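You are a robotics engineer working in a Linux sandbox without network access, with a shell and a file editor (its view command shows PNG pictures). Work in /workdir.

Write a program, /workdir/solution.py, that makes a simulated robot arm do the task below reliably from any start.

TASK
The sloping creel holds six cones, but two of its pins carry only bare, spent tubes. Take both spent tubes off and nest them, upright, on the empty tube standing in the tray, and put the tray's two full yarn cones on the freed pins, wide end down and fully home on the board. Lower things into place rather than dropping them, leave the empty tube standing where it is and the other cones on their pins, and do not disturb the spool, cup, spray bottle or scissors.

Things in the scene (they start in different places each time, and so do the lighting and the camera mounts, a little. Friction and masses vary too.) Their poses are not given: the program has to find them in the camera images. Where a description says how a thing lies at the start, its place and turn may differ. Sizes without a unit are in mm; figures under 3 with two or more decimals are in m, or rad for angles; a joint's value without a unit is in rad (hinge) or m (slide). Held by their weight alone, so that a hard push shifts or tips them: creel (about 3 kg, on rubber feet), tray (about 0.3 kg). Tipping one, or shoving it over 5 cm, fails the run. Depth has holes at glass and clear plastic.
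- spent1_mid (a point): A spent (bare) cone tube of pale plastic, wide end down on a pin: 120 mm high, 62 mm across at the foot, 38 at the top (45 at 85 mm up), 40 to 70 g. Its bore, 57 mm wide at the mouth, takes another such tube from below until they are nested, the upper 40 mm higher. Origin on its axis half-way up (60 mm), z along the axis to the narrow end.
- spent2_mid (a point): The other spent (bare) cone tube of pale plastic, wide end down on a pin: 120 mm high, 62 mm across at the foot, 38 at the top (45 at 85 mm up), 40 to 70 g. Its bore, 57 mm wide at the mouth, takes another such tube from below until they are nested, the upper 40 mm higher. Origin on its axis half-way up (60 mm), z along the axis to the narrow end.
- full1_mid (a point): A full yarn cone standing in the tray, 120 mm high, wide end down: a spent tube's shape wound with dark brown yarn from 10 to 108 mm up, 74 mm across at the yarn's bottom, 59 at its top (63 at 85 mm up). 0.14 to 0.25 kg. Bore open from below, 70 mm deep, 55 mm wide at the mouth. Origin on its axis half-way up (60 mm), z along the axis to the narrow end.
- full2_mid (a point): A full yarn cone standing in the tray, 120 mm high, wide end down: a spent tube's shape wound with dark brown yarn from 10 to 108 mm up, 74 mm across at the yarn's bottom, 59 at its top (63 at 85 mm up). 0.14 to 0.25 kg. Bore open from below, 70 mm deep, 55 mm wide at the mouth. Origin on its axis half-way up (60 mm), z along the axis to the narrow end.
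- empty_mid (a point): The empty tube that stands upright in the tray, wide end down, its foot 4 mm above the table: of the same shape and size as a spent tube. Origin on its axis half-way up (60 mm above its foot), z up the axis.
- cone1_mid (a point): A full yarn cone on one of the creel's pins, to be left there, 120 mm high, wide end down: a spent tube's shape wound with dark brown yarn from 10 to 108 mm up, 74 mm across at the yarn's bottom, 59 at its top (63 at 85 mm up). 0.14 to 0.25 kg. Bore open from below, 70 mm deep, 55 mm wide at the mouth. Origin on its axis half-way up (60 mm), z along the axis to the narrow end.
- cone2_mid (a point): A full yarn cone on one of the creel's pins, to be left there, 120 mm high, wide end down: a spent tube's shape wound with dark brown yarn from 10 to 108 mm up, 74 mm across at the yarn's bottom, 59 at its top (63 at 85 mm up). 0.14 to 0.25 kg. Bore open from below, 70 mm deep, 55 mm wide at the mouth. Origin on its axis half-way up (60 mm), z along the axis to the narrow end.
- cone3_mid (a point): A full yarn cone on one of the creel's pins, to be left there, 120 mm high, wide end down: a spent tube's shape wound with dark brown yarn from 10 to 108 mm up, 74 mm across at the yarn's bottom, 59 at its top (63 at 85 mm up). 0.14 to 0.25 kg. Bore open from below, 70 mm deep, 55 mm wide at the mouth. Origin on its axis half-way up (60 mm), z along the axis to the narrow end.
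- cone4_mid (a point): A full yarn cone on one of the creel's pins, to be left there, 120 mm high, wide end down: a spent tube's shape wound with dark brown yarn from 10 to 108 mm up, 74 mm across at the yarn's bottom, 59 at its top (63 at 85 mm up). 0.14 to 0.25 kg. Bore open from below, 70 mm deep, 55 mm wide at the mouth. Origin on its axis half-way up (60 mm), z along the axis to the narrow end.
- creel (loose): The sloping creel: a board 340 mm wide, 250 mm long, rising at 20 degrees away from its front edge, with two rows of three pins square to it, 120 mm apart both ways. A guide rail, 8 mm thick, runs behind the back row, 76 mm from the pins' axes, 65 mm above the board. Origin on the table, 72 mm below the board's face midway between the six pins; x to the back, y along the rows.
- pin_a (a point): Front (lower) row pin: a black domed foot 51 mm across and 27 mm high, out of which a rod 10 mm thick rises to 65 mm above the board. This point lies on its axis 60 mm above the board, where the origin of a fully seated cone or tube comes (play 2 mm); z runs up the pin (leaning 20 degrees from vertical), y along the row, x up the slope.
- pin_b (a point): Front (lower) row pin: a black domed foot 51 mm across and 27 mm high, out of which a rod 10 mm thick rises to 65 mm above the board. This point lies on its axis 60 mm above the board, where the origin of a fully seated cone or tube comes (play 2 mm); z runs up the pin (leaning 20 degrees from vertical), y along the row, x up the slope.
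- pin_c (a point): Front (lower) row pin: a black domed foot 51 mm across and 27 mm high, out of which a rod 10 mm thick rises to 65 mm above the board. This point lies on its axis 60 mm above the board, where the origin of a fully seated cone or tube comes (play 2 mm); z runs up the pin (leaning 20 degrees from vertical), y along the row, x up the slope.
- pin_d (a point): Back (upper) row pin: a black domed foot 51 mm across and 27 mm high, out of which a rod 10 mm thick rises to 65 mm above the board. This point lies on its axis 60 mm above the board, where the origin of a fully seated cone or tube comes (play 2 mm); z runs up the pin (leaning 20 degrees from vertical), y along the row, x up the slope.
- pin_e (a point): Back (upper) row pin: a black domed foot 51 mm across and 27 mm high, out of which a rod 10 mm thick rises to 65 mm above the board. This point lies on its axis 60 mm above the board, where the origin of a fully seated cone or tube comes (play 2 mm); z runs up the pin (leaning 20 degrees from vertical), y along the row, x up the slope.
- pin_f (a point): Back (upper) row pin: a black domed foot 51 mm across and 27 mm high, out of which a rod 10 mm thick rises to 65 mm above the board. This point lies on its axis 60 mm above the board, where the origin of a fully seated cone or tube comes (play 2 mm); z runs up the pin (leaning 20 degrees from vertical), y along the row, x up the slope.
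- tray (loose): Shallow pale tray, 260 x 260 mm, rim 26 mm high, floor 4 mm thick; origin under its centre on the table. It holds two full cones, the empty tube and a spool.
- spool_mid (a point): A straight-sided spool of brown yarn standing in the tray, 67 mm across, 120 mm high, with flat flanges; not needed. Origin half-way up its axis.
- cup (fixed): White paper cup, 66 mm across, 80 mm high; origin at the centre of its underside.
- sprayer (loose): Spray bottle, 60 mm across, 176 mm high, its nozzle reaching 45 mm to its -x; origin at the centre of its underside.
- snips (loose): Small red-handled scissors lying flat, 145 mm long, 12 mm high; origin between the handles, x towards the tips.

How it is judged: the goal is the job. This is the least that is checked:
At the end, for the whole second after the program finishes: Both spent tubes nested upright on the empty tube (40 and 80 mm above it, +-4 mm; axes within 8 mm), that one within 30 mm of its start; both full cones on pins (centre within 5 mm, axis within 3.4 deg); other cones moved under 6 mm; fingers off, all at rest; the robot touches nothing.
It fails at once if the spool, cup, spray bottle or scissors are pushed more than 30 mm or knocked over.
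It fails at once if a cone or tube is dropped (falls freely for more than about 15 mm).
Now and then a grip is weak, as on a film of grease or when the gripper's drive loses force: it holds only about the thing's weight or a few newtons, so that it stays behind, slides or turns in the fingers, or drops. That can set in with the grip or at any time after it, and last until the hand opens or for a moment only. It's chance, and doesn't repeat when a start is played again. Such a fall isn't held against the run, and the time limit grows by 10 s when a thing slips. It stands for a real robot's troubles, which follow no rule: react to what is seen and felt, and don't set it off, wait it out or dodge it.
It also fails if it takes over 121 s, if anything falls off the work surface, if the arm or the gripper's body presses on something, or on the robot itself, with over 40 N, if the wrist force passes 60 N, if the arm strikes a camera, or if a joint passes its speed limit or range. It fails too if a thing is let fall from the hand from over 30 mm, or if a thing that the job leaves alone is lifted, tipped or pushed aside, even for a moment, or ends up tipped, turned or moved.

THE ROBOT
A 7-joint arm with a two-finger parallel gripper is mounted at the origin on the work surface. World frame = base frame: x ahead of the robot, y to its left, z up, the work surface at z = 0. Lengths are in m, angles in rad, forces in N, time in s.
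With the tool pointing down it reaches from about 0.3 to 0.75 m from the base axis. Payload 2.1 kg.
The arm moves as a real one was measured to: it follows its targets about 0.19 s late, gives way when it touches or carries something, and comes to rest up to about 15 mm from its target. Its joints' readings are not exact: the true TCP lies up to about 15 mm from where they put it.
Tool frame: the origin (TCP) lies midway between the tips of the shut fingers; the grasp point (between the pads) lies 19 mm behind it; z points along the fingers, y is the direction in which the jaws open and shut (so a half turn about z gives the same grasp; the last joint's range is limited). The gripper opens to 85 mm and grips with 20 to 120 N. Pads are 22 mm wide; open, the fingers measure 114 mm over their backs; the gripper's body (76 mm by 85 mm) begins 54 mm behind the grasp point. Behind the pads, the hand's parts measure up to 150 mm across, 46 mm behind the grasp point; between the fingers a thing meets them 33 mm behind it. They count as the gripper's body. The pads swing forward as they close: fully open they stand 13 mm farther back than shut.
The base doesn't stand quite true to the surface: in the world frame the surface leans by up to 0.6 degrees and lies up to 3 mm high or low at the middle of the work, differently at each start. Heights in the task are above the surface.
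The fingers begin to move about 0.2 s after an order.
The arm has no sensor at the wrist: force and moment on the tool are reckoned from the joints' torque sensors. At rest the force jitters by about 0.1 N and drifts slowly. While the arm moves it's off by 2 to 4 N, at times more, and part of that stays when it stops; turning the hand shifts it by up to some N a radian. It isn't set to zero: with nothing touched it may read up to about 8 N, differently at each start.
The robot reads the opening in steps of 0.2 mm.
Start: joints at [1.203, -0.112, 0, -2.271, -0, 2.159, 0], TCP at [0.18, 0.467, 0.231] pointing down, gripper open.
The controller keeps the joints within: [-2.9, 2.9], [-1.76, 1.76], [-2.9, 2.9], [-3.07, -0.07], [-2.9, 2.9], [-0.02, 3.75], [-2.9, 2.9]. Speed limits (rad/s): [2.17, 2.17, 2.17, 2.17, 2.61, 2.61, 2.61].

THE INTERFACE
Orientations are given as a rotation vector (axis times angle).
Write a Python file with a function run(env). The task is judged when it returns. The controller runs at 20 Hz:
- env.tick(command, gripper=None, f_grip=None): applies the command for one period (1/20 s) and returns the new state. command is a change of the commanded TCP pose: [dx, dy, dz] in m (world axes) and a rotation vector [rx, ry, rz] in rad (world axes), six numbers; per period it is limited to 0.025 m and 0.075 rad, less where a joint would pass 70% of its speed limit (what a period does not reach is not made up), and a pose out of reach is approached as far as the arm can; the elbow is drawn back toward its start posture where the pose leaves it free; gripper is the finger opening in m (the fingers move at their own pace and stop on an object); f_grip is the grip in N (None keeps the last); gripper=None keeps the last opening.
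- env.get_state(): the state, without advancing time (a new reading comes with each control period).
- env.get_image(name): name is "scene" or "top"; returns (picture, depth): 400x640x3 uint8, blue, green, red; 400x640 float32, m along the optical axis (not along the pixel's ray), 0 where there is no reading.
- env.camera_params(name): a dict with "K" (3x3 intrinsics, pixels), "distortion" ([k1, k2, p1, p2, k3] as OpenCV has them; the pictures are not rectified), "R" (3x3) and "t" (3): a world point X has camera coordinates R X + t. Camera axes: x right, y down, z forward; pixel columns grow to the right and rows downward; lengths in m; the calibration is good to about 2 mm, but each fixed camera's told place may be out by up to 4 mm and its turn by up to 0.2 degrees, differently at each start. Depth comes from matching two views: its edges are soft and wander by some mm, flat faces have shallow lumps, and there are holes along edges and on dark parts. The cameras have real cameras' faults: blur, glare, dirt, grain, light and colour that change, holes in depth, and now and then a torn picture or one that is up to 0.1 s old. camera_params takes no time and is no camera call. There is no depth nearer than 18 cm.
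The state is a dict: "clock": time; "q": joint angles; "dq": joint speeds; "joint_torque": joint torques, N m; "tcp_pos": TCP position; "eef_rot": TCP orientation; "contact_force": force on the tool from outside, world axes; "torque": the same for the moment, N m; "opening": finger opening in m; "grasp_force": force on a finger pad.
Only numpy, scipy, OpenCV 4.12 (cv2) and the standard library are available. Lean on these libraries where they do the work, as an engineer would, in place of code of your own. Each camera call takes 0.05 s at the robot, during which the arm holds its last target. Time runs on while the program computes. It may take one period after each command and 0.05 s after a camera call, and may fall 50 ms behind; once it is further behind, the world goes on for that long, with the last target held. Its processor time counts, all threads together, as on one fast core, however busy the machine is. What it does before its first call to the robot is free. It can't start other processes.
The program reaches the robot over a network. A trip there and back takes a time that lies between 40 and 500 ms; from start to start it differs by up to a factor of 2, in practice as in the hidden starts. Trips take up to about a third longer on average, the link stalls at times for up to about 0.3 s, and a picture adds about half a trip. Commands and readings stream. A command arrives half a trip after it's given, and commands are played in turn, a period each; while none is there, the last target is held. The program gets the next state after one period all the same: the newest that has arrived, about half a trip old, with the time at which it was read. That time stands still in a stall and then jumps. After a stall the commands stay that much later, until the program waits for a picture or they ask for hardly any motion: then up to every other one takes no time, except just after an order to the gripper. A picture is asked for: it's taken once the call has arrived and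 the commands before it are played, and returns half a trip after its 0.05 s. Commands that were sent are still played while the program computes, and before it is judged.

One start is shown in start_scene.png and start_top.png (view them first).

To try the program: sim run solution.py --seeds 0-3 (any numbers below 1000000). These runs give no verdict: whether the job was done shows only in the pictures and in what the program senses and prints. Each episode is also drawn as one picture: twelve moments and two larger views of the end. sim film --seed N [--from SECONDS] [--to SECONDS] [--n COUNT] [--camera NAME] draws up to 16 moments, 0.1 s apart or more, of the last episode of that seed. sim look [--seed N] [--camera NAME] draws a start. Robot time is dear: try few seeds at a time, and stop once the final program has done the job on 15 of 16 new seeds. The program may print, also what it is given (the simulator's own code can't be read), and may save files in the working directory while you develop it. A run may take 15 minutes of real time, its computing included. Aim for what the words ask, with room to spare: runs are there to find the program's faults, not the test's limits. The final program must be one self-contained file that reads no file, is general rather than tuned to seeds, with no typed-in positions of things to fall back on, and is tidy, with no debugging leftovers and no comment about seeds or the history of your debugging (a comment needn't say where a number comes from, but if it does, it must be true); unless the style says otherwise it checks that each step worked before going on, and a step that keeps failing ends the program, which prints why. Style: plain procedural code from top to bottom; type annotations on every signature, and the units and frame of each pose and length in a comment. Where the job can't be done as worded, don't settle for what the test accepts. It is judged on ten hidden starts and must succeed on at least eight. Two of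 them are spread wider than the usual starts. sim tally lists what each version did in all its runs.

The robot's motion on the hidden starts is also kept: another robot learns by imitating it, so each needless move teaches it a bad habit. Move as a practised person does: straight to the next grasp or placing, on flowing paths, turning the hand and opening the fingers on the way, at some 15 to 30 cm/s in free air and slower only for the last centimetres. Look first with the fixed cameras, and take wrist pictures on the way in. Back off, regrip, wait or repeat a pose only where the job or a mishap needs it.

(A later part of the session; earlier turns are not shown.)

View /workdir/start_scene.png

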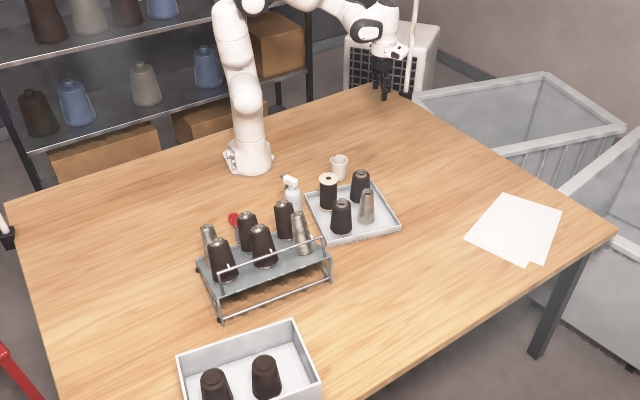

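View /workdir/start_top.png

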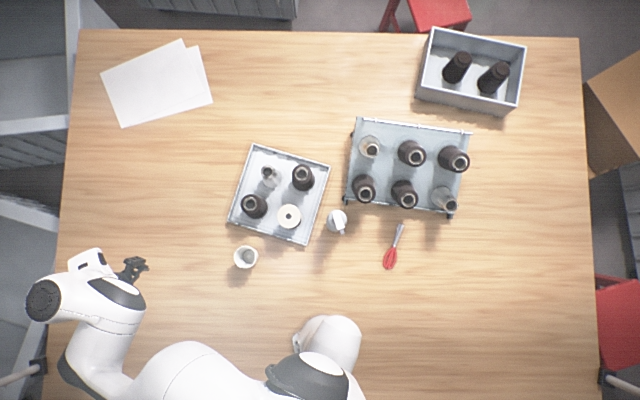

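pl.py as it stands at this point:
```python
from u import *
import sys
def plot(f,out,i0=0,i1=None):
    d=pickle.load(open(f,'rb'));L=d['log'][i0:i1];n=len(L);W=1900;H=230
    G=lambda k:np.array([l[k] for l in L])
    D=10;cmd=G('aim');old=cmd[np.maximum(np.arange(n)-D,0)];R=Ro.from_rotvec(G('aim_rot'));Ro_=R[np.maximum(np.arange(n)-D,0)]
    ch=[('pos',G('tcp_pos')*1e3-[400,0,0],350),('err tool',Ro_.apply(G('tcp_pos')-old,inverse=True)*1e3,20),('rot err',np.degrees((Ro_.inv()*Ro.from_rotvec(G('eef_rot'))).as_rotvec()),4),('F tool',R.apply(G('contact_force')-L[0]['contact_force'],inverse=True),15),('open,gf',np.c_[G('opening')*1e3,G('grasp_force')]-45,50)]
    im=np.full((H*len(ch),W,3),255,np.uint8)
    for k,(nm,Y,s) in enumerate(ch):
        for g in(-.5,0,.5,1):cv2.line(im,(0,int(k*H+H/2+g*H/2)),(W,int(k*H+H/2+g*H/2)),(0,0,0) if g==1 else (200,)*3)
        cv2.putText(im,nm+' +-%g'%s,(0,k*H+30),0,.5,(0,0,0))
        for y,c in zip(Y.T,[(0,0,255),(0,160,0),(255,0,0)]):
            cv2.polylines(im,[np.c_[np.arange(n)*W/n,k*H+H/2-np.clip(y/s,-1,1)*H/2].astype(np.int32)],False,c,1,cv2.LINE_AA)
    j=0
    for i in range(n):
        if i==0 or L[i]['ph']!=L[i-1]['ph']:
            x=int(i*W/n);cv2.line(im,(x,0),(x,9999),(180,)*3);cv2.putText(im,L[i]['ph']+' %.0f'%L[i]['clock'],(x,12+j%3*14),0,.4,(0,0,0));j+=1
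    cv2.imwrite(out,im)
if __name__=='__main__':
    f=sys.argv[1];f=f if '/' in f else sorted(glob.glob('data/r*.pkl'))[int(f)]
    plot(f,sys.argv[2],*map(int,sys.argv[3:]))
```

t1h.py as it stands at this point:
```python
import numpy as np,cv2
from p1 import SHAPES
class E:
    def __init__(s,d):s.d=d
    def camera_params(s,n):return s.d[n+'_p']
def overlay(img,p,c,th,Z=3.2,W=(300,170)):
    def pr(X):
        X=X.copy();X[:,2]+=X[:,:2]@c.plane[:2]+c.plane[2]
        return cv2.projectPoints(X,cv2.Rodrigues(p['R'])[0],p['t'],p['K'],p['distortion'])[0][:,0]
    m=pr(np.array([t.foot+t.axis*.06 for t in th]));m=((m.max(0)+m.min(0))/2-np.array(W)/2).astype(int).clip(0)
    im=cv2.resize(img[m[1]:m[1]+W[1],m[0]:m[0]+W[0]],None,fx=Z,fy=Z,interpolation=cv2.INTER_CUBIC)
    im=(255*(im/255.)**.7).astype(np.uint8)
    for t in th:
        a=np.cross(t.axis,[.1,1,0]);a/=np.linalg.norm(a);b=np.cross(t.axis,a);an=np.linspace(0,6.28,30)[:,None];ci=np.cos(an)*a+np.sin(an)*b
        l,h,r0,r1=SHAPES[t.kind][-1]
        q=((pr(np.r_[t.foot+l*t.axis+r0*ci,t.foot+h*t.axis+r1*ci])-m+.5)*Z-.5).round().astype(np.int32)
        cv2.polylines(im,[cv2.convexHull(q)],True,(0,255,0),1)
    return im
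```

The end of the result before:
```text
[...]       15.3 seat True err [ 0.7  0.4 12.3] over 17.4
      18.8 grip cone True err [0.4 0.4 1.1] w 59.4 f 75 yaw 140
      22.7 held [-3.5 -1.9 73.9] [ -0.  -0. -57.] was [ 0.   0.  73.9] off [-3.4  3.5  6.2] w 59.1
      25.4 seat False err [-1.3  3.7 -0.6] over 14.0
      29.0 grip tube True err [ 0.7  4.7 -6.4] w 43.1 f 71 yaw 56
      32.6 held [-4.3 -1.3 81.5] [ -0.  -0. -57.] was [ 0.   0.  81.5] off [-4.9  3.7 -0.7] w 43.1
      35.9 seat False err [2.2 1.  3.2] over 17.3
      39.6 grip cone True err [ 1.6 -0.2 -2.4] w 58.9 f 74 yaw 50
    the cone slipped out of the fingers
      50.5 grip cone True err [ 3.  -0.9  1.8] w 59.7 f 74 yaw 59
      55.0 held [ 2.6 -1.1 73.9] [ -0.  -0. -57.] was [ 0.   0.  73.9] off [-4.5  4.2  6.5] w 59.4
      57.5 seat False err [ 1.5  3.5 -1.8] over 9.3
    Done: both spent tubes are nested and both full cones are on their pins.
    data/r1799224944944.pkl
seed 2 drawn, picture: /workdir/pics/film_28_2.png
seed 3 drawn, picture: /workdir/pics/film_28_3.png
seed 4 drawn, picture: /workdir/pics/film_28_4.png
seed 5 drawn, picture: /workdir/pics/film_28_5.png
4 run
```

```bash
cd /workdir; python3 pl.py data/r1799224863197.pkl z.png; python3 pl.py data/r1799224944944.pkl z2.png 560 1100
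```

View /workdir/z.png

View /workdir/z2.png

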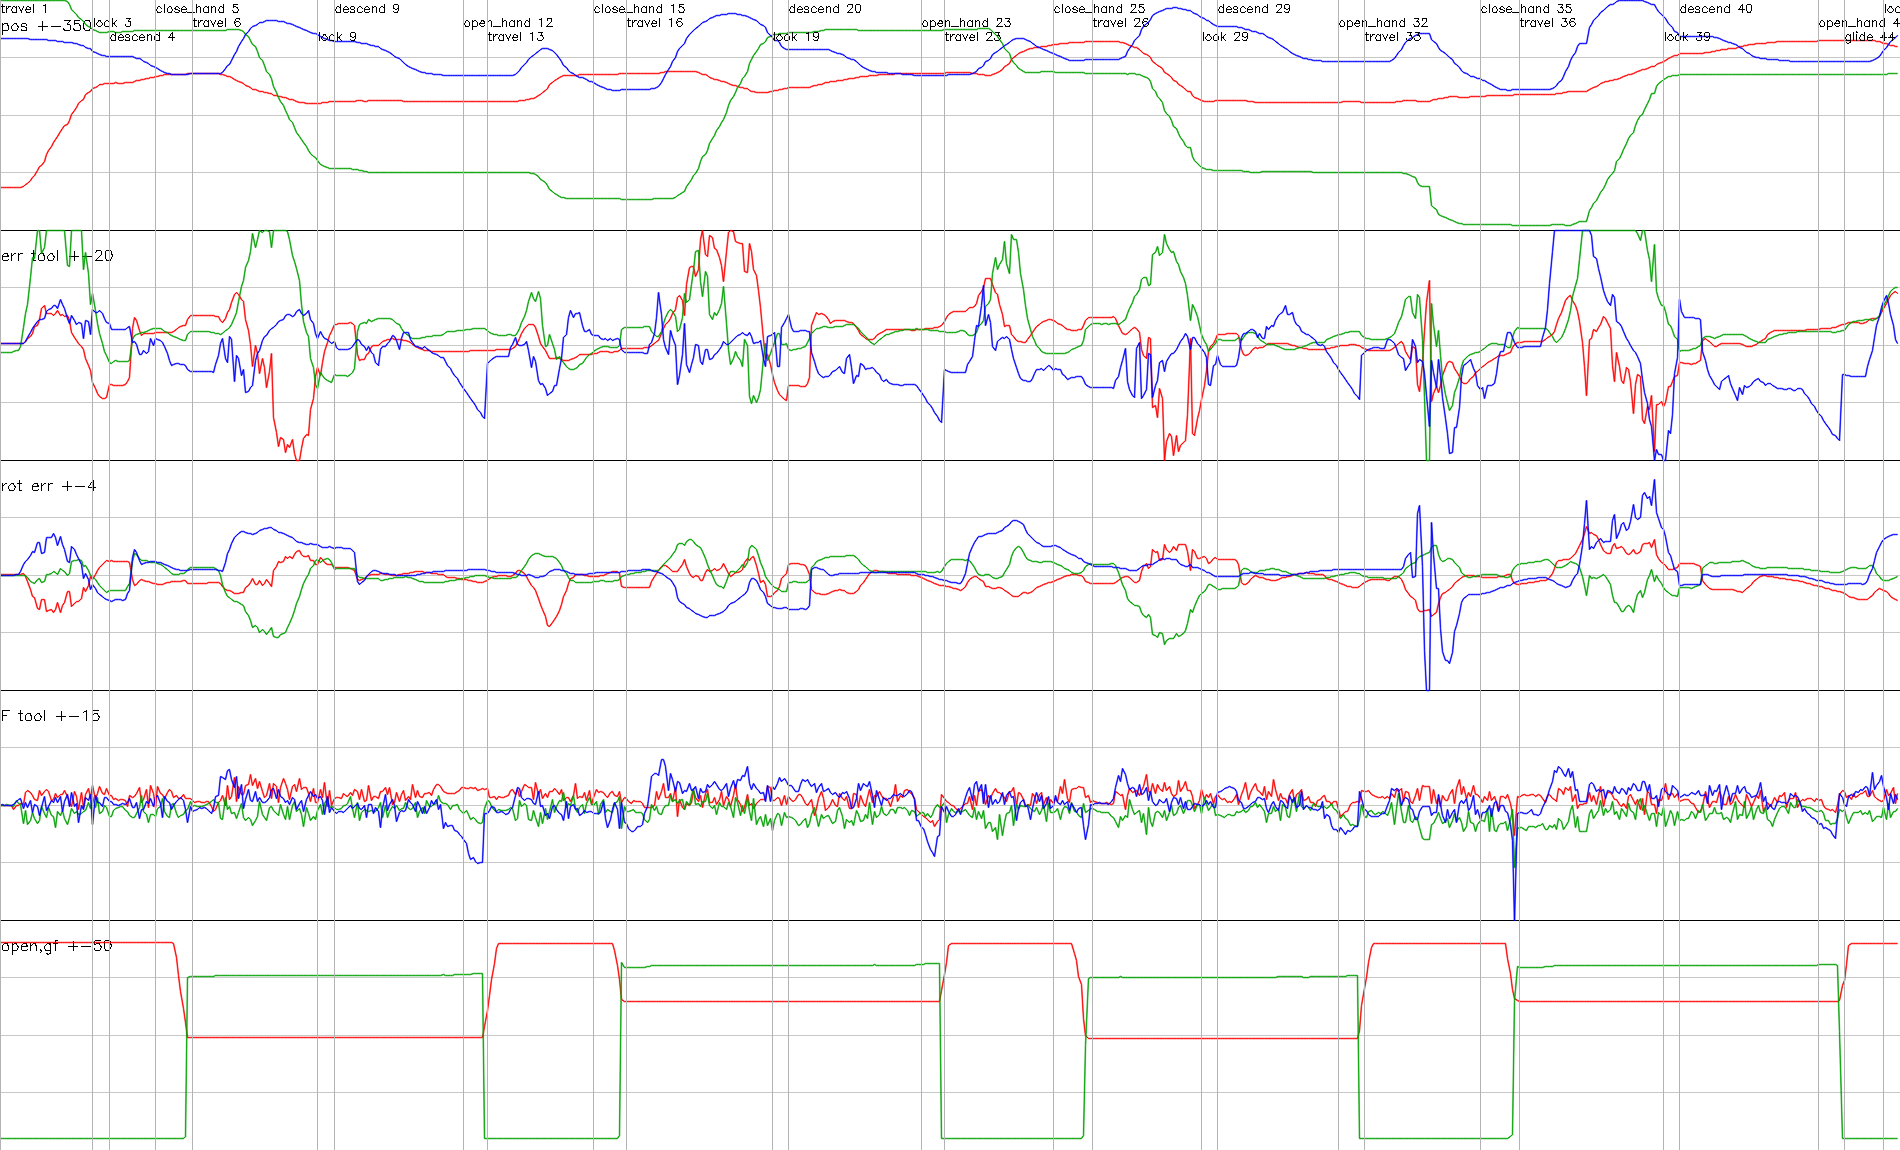

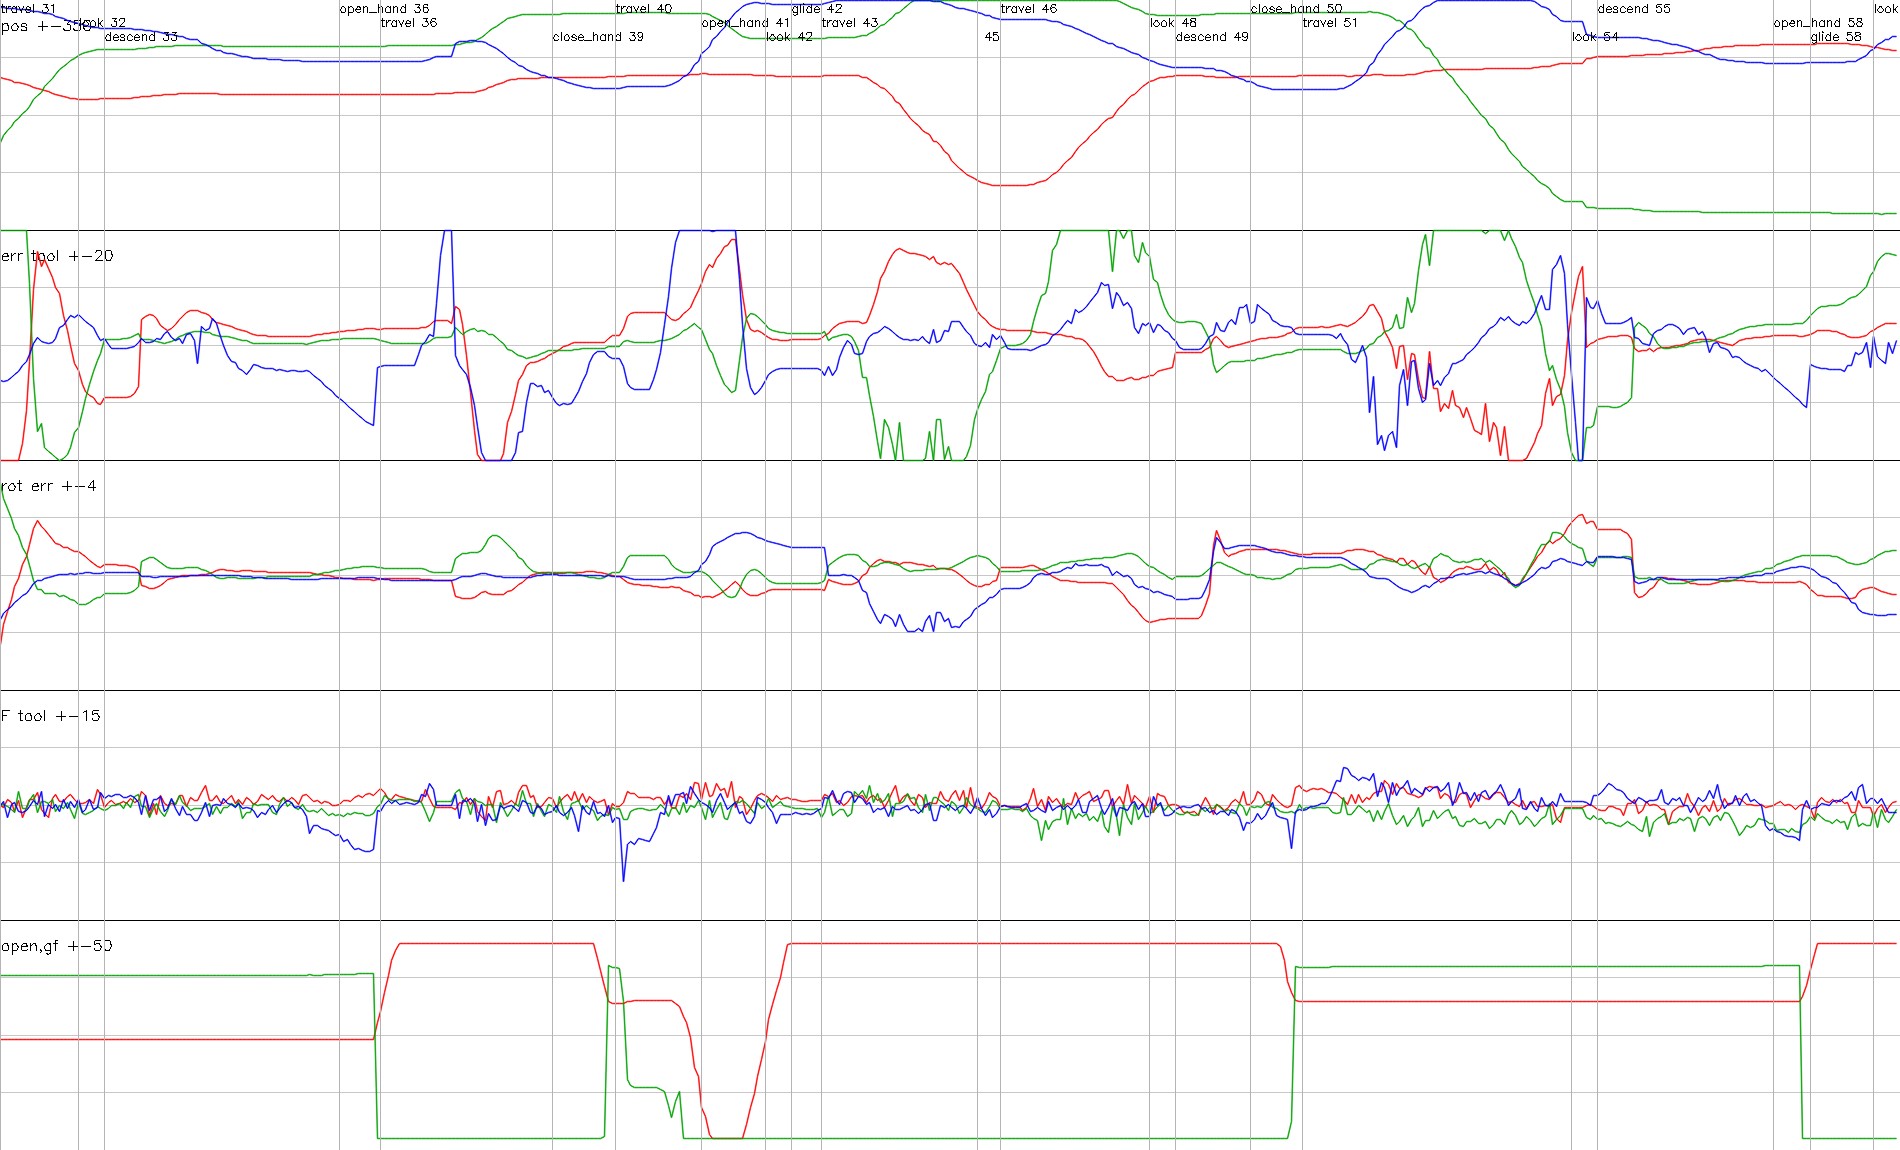

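```bash
cd /workdir; cat > t7.py <<'E'
import pickle,glob,numpy as np,solution as S,cv2,sys
from t1h import *
from scipy.spatial.transform import Rotation as Ro
np.set_printoptions(precision=1,suppress=True,linewidth=200)
X=[];ims=[]
for f in sorted(glob.glob('data/r*.pkl'))[2:]:
    d=pickle.load(open(f,'rb'));L=d['log']
    for i in range(1,len(L)-40):
        if L[i]['ph']=='descend' and L[i-1]['ph']=='look':
            ax=-Ro.from_rotvec(L[i]['aim_rot']).apply(S.UP);seat=L[i]['opening']<.08
            Tp=L[i-1]['trim'][:3];Eh=L[i+1]['tcp_pos']-(L[i-1]['aim']-Tp);D=L[i+30]['lag']+1
            Ed=[S.across(L[k+D]['tcp_pos']-(L[k]['aim']-L[k]['trim'][:3]),ax) for k in(i+12,i+18)]
            print(seat,D,'prev',Tp*1e3,'hover',Eh*1e3,'desc',Ed[0]*1e3,Ed[1]*1e3);X+=[(a,b,c) for a,b,c in zip(Tp[:2],Eh[:2],Ed[0][:2])]
X=np.array(X)*1e3;c=np.linalg.lstsq(X[:,:2],X[:,2])[0];print(c.round(2).tolist(),X[:,2].mean(),X[:,2].std(),(X[:,:2]@c-X[:,2]).std(),(X[:,1]-X[:,2]).std())
d=pickle.load(open('data/r1799224944944.pkl','rb'));sh=d['shots'];sc=S.survey(E(d),sh[0]['depth'],sh[1]['depth'])
print([(s['n'],s['ph'],round(s['s']['clock'])) for s in sh])
for k in(1,6,8):
    P=S.depth_points(sc.side,sh[k]['depth'])
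    for t in sc.in_tray+sc.on_pins:
        f=S.fit_thing(P,t,2);print(k,t.kind,t.foot*1e3,(f.foot-t.foot)*1e3,S.is_missing([(sc.side,P)],t),round(S.support(P,f)),len(S.near(P,f,.015,-.015)))
cv2.imwrite('z.png',np.hstack([sh[6]['img'],sh[7]['img']]))
E
python3 t7.py
```

View /workdir/z.png

```text
False 10 prev [0. 0. 0.] hover [-5.7 -3.2 -4.8] desc [-3.2 -3.3 -1. ] [-2.8 -2.4 -0.9]
True 10 prev [-2.6 -3.1 -4.7] hover [-4.3  3.1 -3.9] desc [-0.1  1.3  0. ] [-0.1  1.7  0. ]
True 11 prev [-3.3  1.6 -6.2] hover [ -7.5  -3.3 -10.1] desc [-4.7 -2.7 -1.6] [-5.4 -3.6 -1.8]
True 10 prev [-1.8  0.2 -6.5] hover [ 0.1  1.1 -2.8] desc [ 0.6  1.5 -0. ] [ 0.3  1.7 -0. ]
True 13 prev [-4.1  1.6 -5. ] hover [ -5.2  -0.3 -10.3] desc [-6.3 -1.2 -2.2] [-7.2 -1.  -2.5]
False 11 prev [0. 0. 0.] hover [-5.6  2.1 -4.3] desc [-5.2  3.3 -1.8] [-5.1  0.8 -1.8]
True 11 prev [-4.6  2.4 -5. ] hover [ 0.8 -1.6 -4.1] desc [ 1.  -1.5  0. ] [ 0.5 -1.5  0. ]
True 14 prev [-0.1 -0.6 -6.2] hover [-1.7  0.  -5.1] desc [-3.6  2.3 -1.2] [-8.4  2.1 -2.9]
True 11 prev [-2.4  1.3 -3.3] hover [-2.  -0.8 -5.1] desc [ 0.6 -1.2 -0. ] [ 0.1 -1.5  0. ]
True 12 prev [-0.  -3.1 -7.2] hover [ -3.7   0.6 -10.3] desc [-5.9  1.6 -2. ] [-8.8  2.2 -3. ]
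False 11 prev [0. 0. 0.] hover [-2.4 -0.9 -3. ] desc [-4.4 -0.4 -1.5] [-4.7 -1.7 -1.6]
True 13 prev [-2.8 -0.9 -4.2] hover [ 1.8  0.8 -3.8] desc [-0.9 -1.2 -0. ] [-0.9 -1.5 -0. ]
True 14 prev [-2.5  3.6 -5.8] hover [-2.8 -2.  -5.7] desc [-6.4  0.5 -2.3] [-7.5 -4.  -2.4]
True 13 prev [-2.3 -1.6 -3.6] hover [-1.6  2.8 -5.2] desc [-0.2 -1.8 -0. ] [-0.2 -1.6 -0. ]
True 12 prev [ 0.   0.8 -7.4] hover [ -5.1  -1.2 -11. ] desc [-5.4 -1.7 -1.8] [-5.1 -2.  -1.7]
False 10 prev [0. 0. 0.] hover [ 0.7  2.1 -0. ] desc [4.5 8.5 1.6] [-3.8  8.1 -1.4]
True 11 prev [-2.5 -0.3 -1.9] hover [-4.6 -0.8 -0.7] desc [-2.3 -0.6 -0. ] [-3.4 -0.8 -0. ]
True 11 prev [-6.5  0.2 -2.9] hover [-8.5  4.2 -8.7] desc [-7.9  5.5 -2.8] [-7.3  4.9 -2.6]
True 10 prev [-2.   3.8 -4.5] hover [-7.1 -3.9 -4. ] desc [-1.6 -1.5  0. ] [-1.7 -1.8  0. ]
False 10 prev [-2.4 -2.4  0.9] hover [ 0.3 -5.5  1.8] desc [-1.5 -3.3  0. ] [-1.8 -2.7 -0. ]
True 10 prev [-1.6 -3.5 -1.3] hover [-7.9  3.7 -7.6] desc [-9.7  3.8 -3.3] [-8.5  4.1 -2.9]
[0.09, 0.81] -1.2984849172991768 3.5793016801060897 2.22945303552814 2.2865272723307872
[('top', 'first_look', 0), ('scene', 'first_look', 1), ('scene', 'look', 6), ('scene', 'look', 12), ('scene', 'look', 23), ('scene', 'look', 33), ('scene', 'look', 42), ('top', '', 46), ('scene', '', 46), ('scene', 'look', 49), ('scene', 'look', 55), ('scene', 'look', 60)]
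1 spool [393.6 285.8   4. ] [-5.5 -6.   0. ] False 161 333
1 tube [453.  211.8   4. ] [ 0.5 -0.5  0. ] False 312 563
1 cone [510.9 310.8   4. ] [-5.3 -5.1  0. ] False 267 458
1 cone [551.  210.7   4. ] [-0.8  1.3  0. ] False 357 651
1 tube [ 519.4 -284.9   51.5] [0.6 1.  0.2] False 363 592
1 cone [ 525.6 -165.1   51.5] [ 0.3 -1.   0.1] False 357 594
1 cone [531.9 -45.2  51.5] [-0.1  1.7 -0.1] False 363 593
1 tube [ 632.  -290.7   92.5] [ 0.8 -0.8  0.3] False 540 902
1 cone [ 638.2 -170.9   92.5] [ 0.7 -0.6  0.3] False 554 931
1 cone [644.5 -51.1  92.5] [-1.7 -0.2 -0.6] False 443 747
6 spool [393.6 285.8   4. ] [ -4.4 -10.2   0. ] False 74 168
6 tube [453.  211.8   4. ] [ 4.  -7.7  0. ] False 351 696
6 cone [510.9 310.8   4. ] [-4.8 -0.3  0. ] False 398 728
6 cone [551.  210.7   4. ] [0. 0. 0.] True 111 390
6 tube [ 519.4 -284.9   51.5] [ 7.7 -3.7  2.9] False 502 855
6 cone [ 525.6 -165.1   51.5] [-0.1 -0.2 -0. ] False 374 641
6 cone [531.9 -45.2  51.5] [-1.  -2.8 -0.3] False 350 568
6 tube [ 632.  -290.7   92.5] [15.2 19.4  5.2] True 198 434
6 cone [ 638.2 -170.9   92.5] [ 1.3 -1.3  0.5] False 346 637
6 cone [644.5 -51.1  92.5] [-1.8  0.8 -0.7] False 497 865
8 spool [393.6 285.8   4. ] [ -5.3 -12.3   0. ] False 62 155
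8 tube [453.  211.8   4. ] [ 4.9 -4.9  0. ] False 352 711
8 cone [510.9 310.8   4. ] [-3.5 -0.4  0. ] False 333 609
8 cone [551.  210.7   4. ] [0. 0. 0.] True 184 399
8 tube [ 519.4 -284.9   51.5] [ 7.2 -5.4  2.7] False 538 898
8 cone [ 525.6 -165.1   51.5] [ 0.9 -0.5  0.3] False 349 592
8 cone [531.9 -45.2  51.5] [-2.4  0.4 -0.9] False 278 485
8 tube [ 632.  -290.7   92.5] [13.1 20.4  4.4] True 181 425
8 cone [ 638.2 -170.9   92.5] [ 0.7 -0.5  0.2] False 567 955
8 cone [644.5 -51.1  92.5] [-1.7 -2.4 -0.6] False 433 759
```

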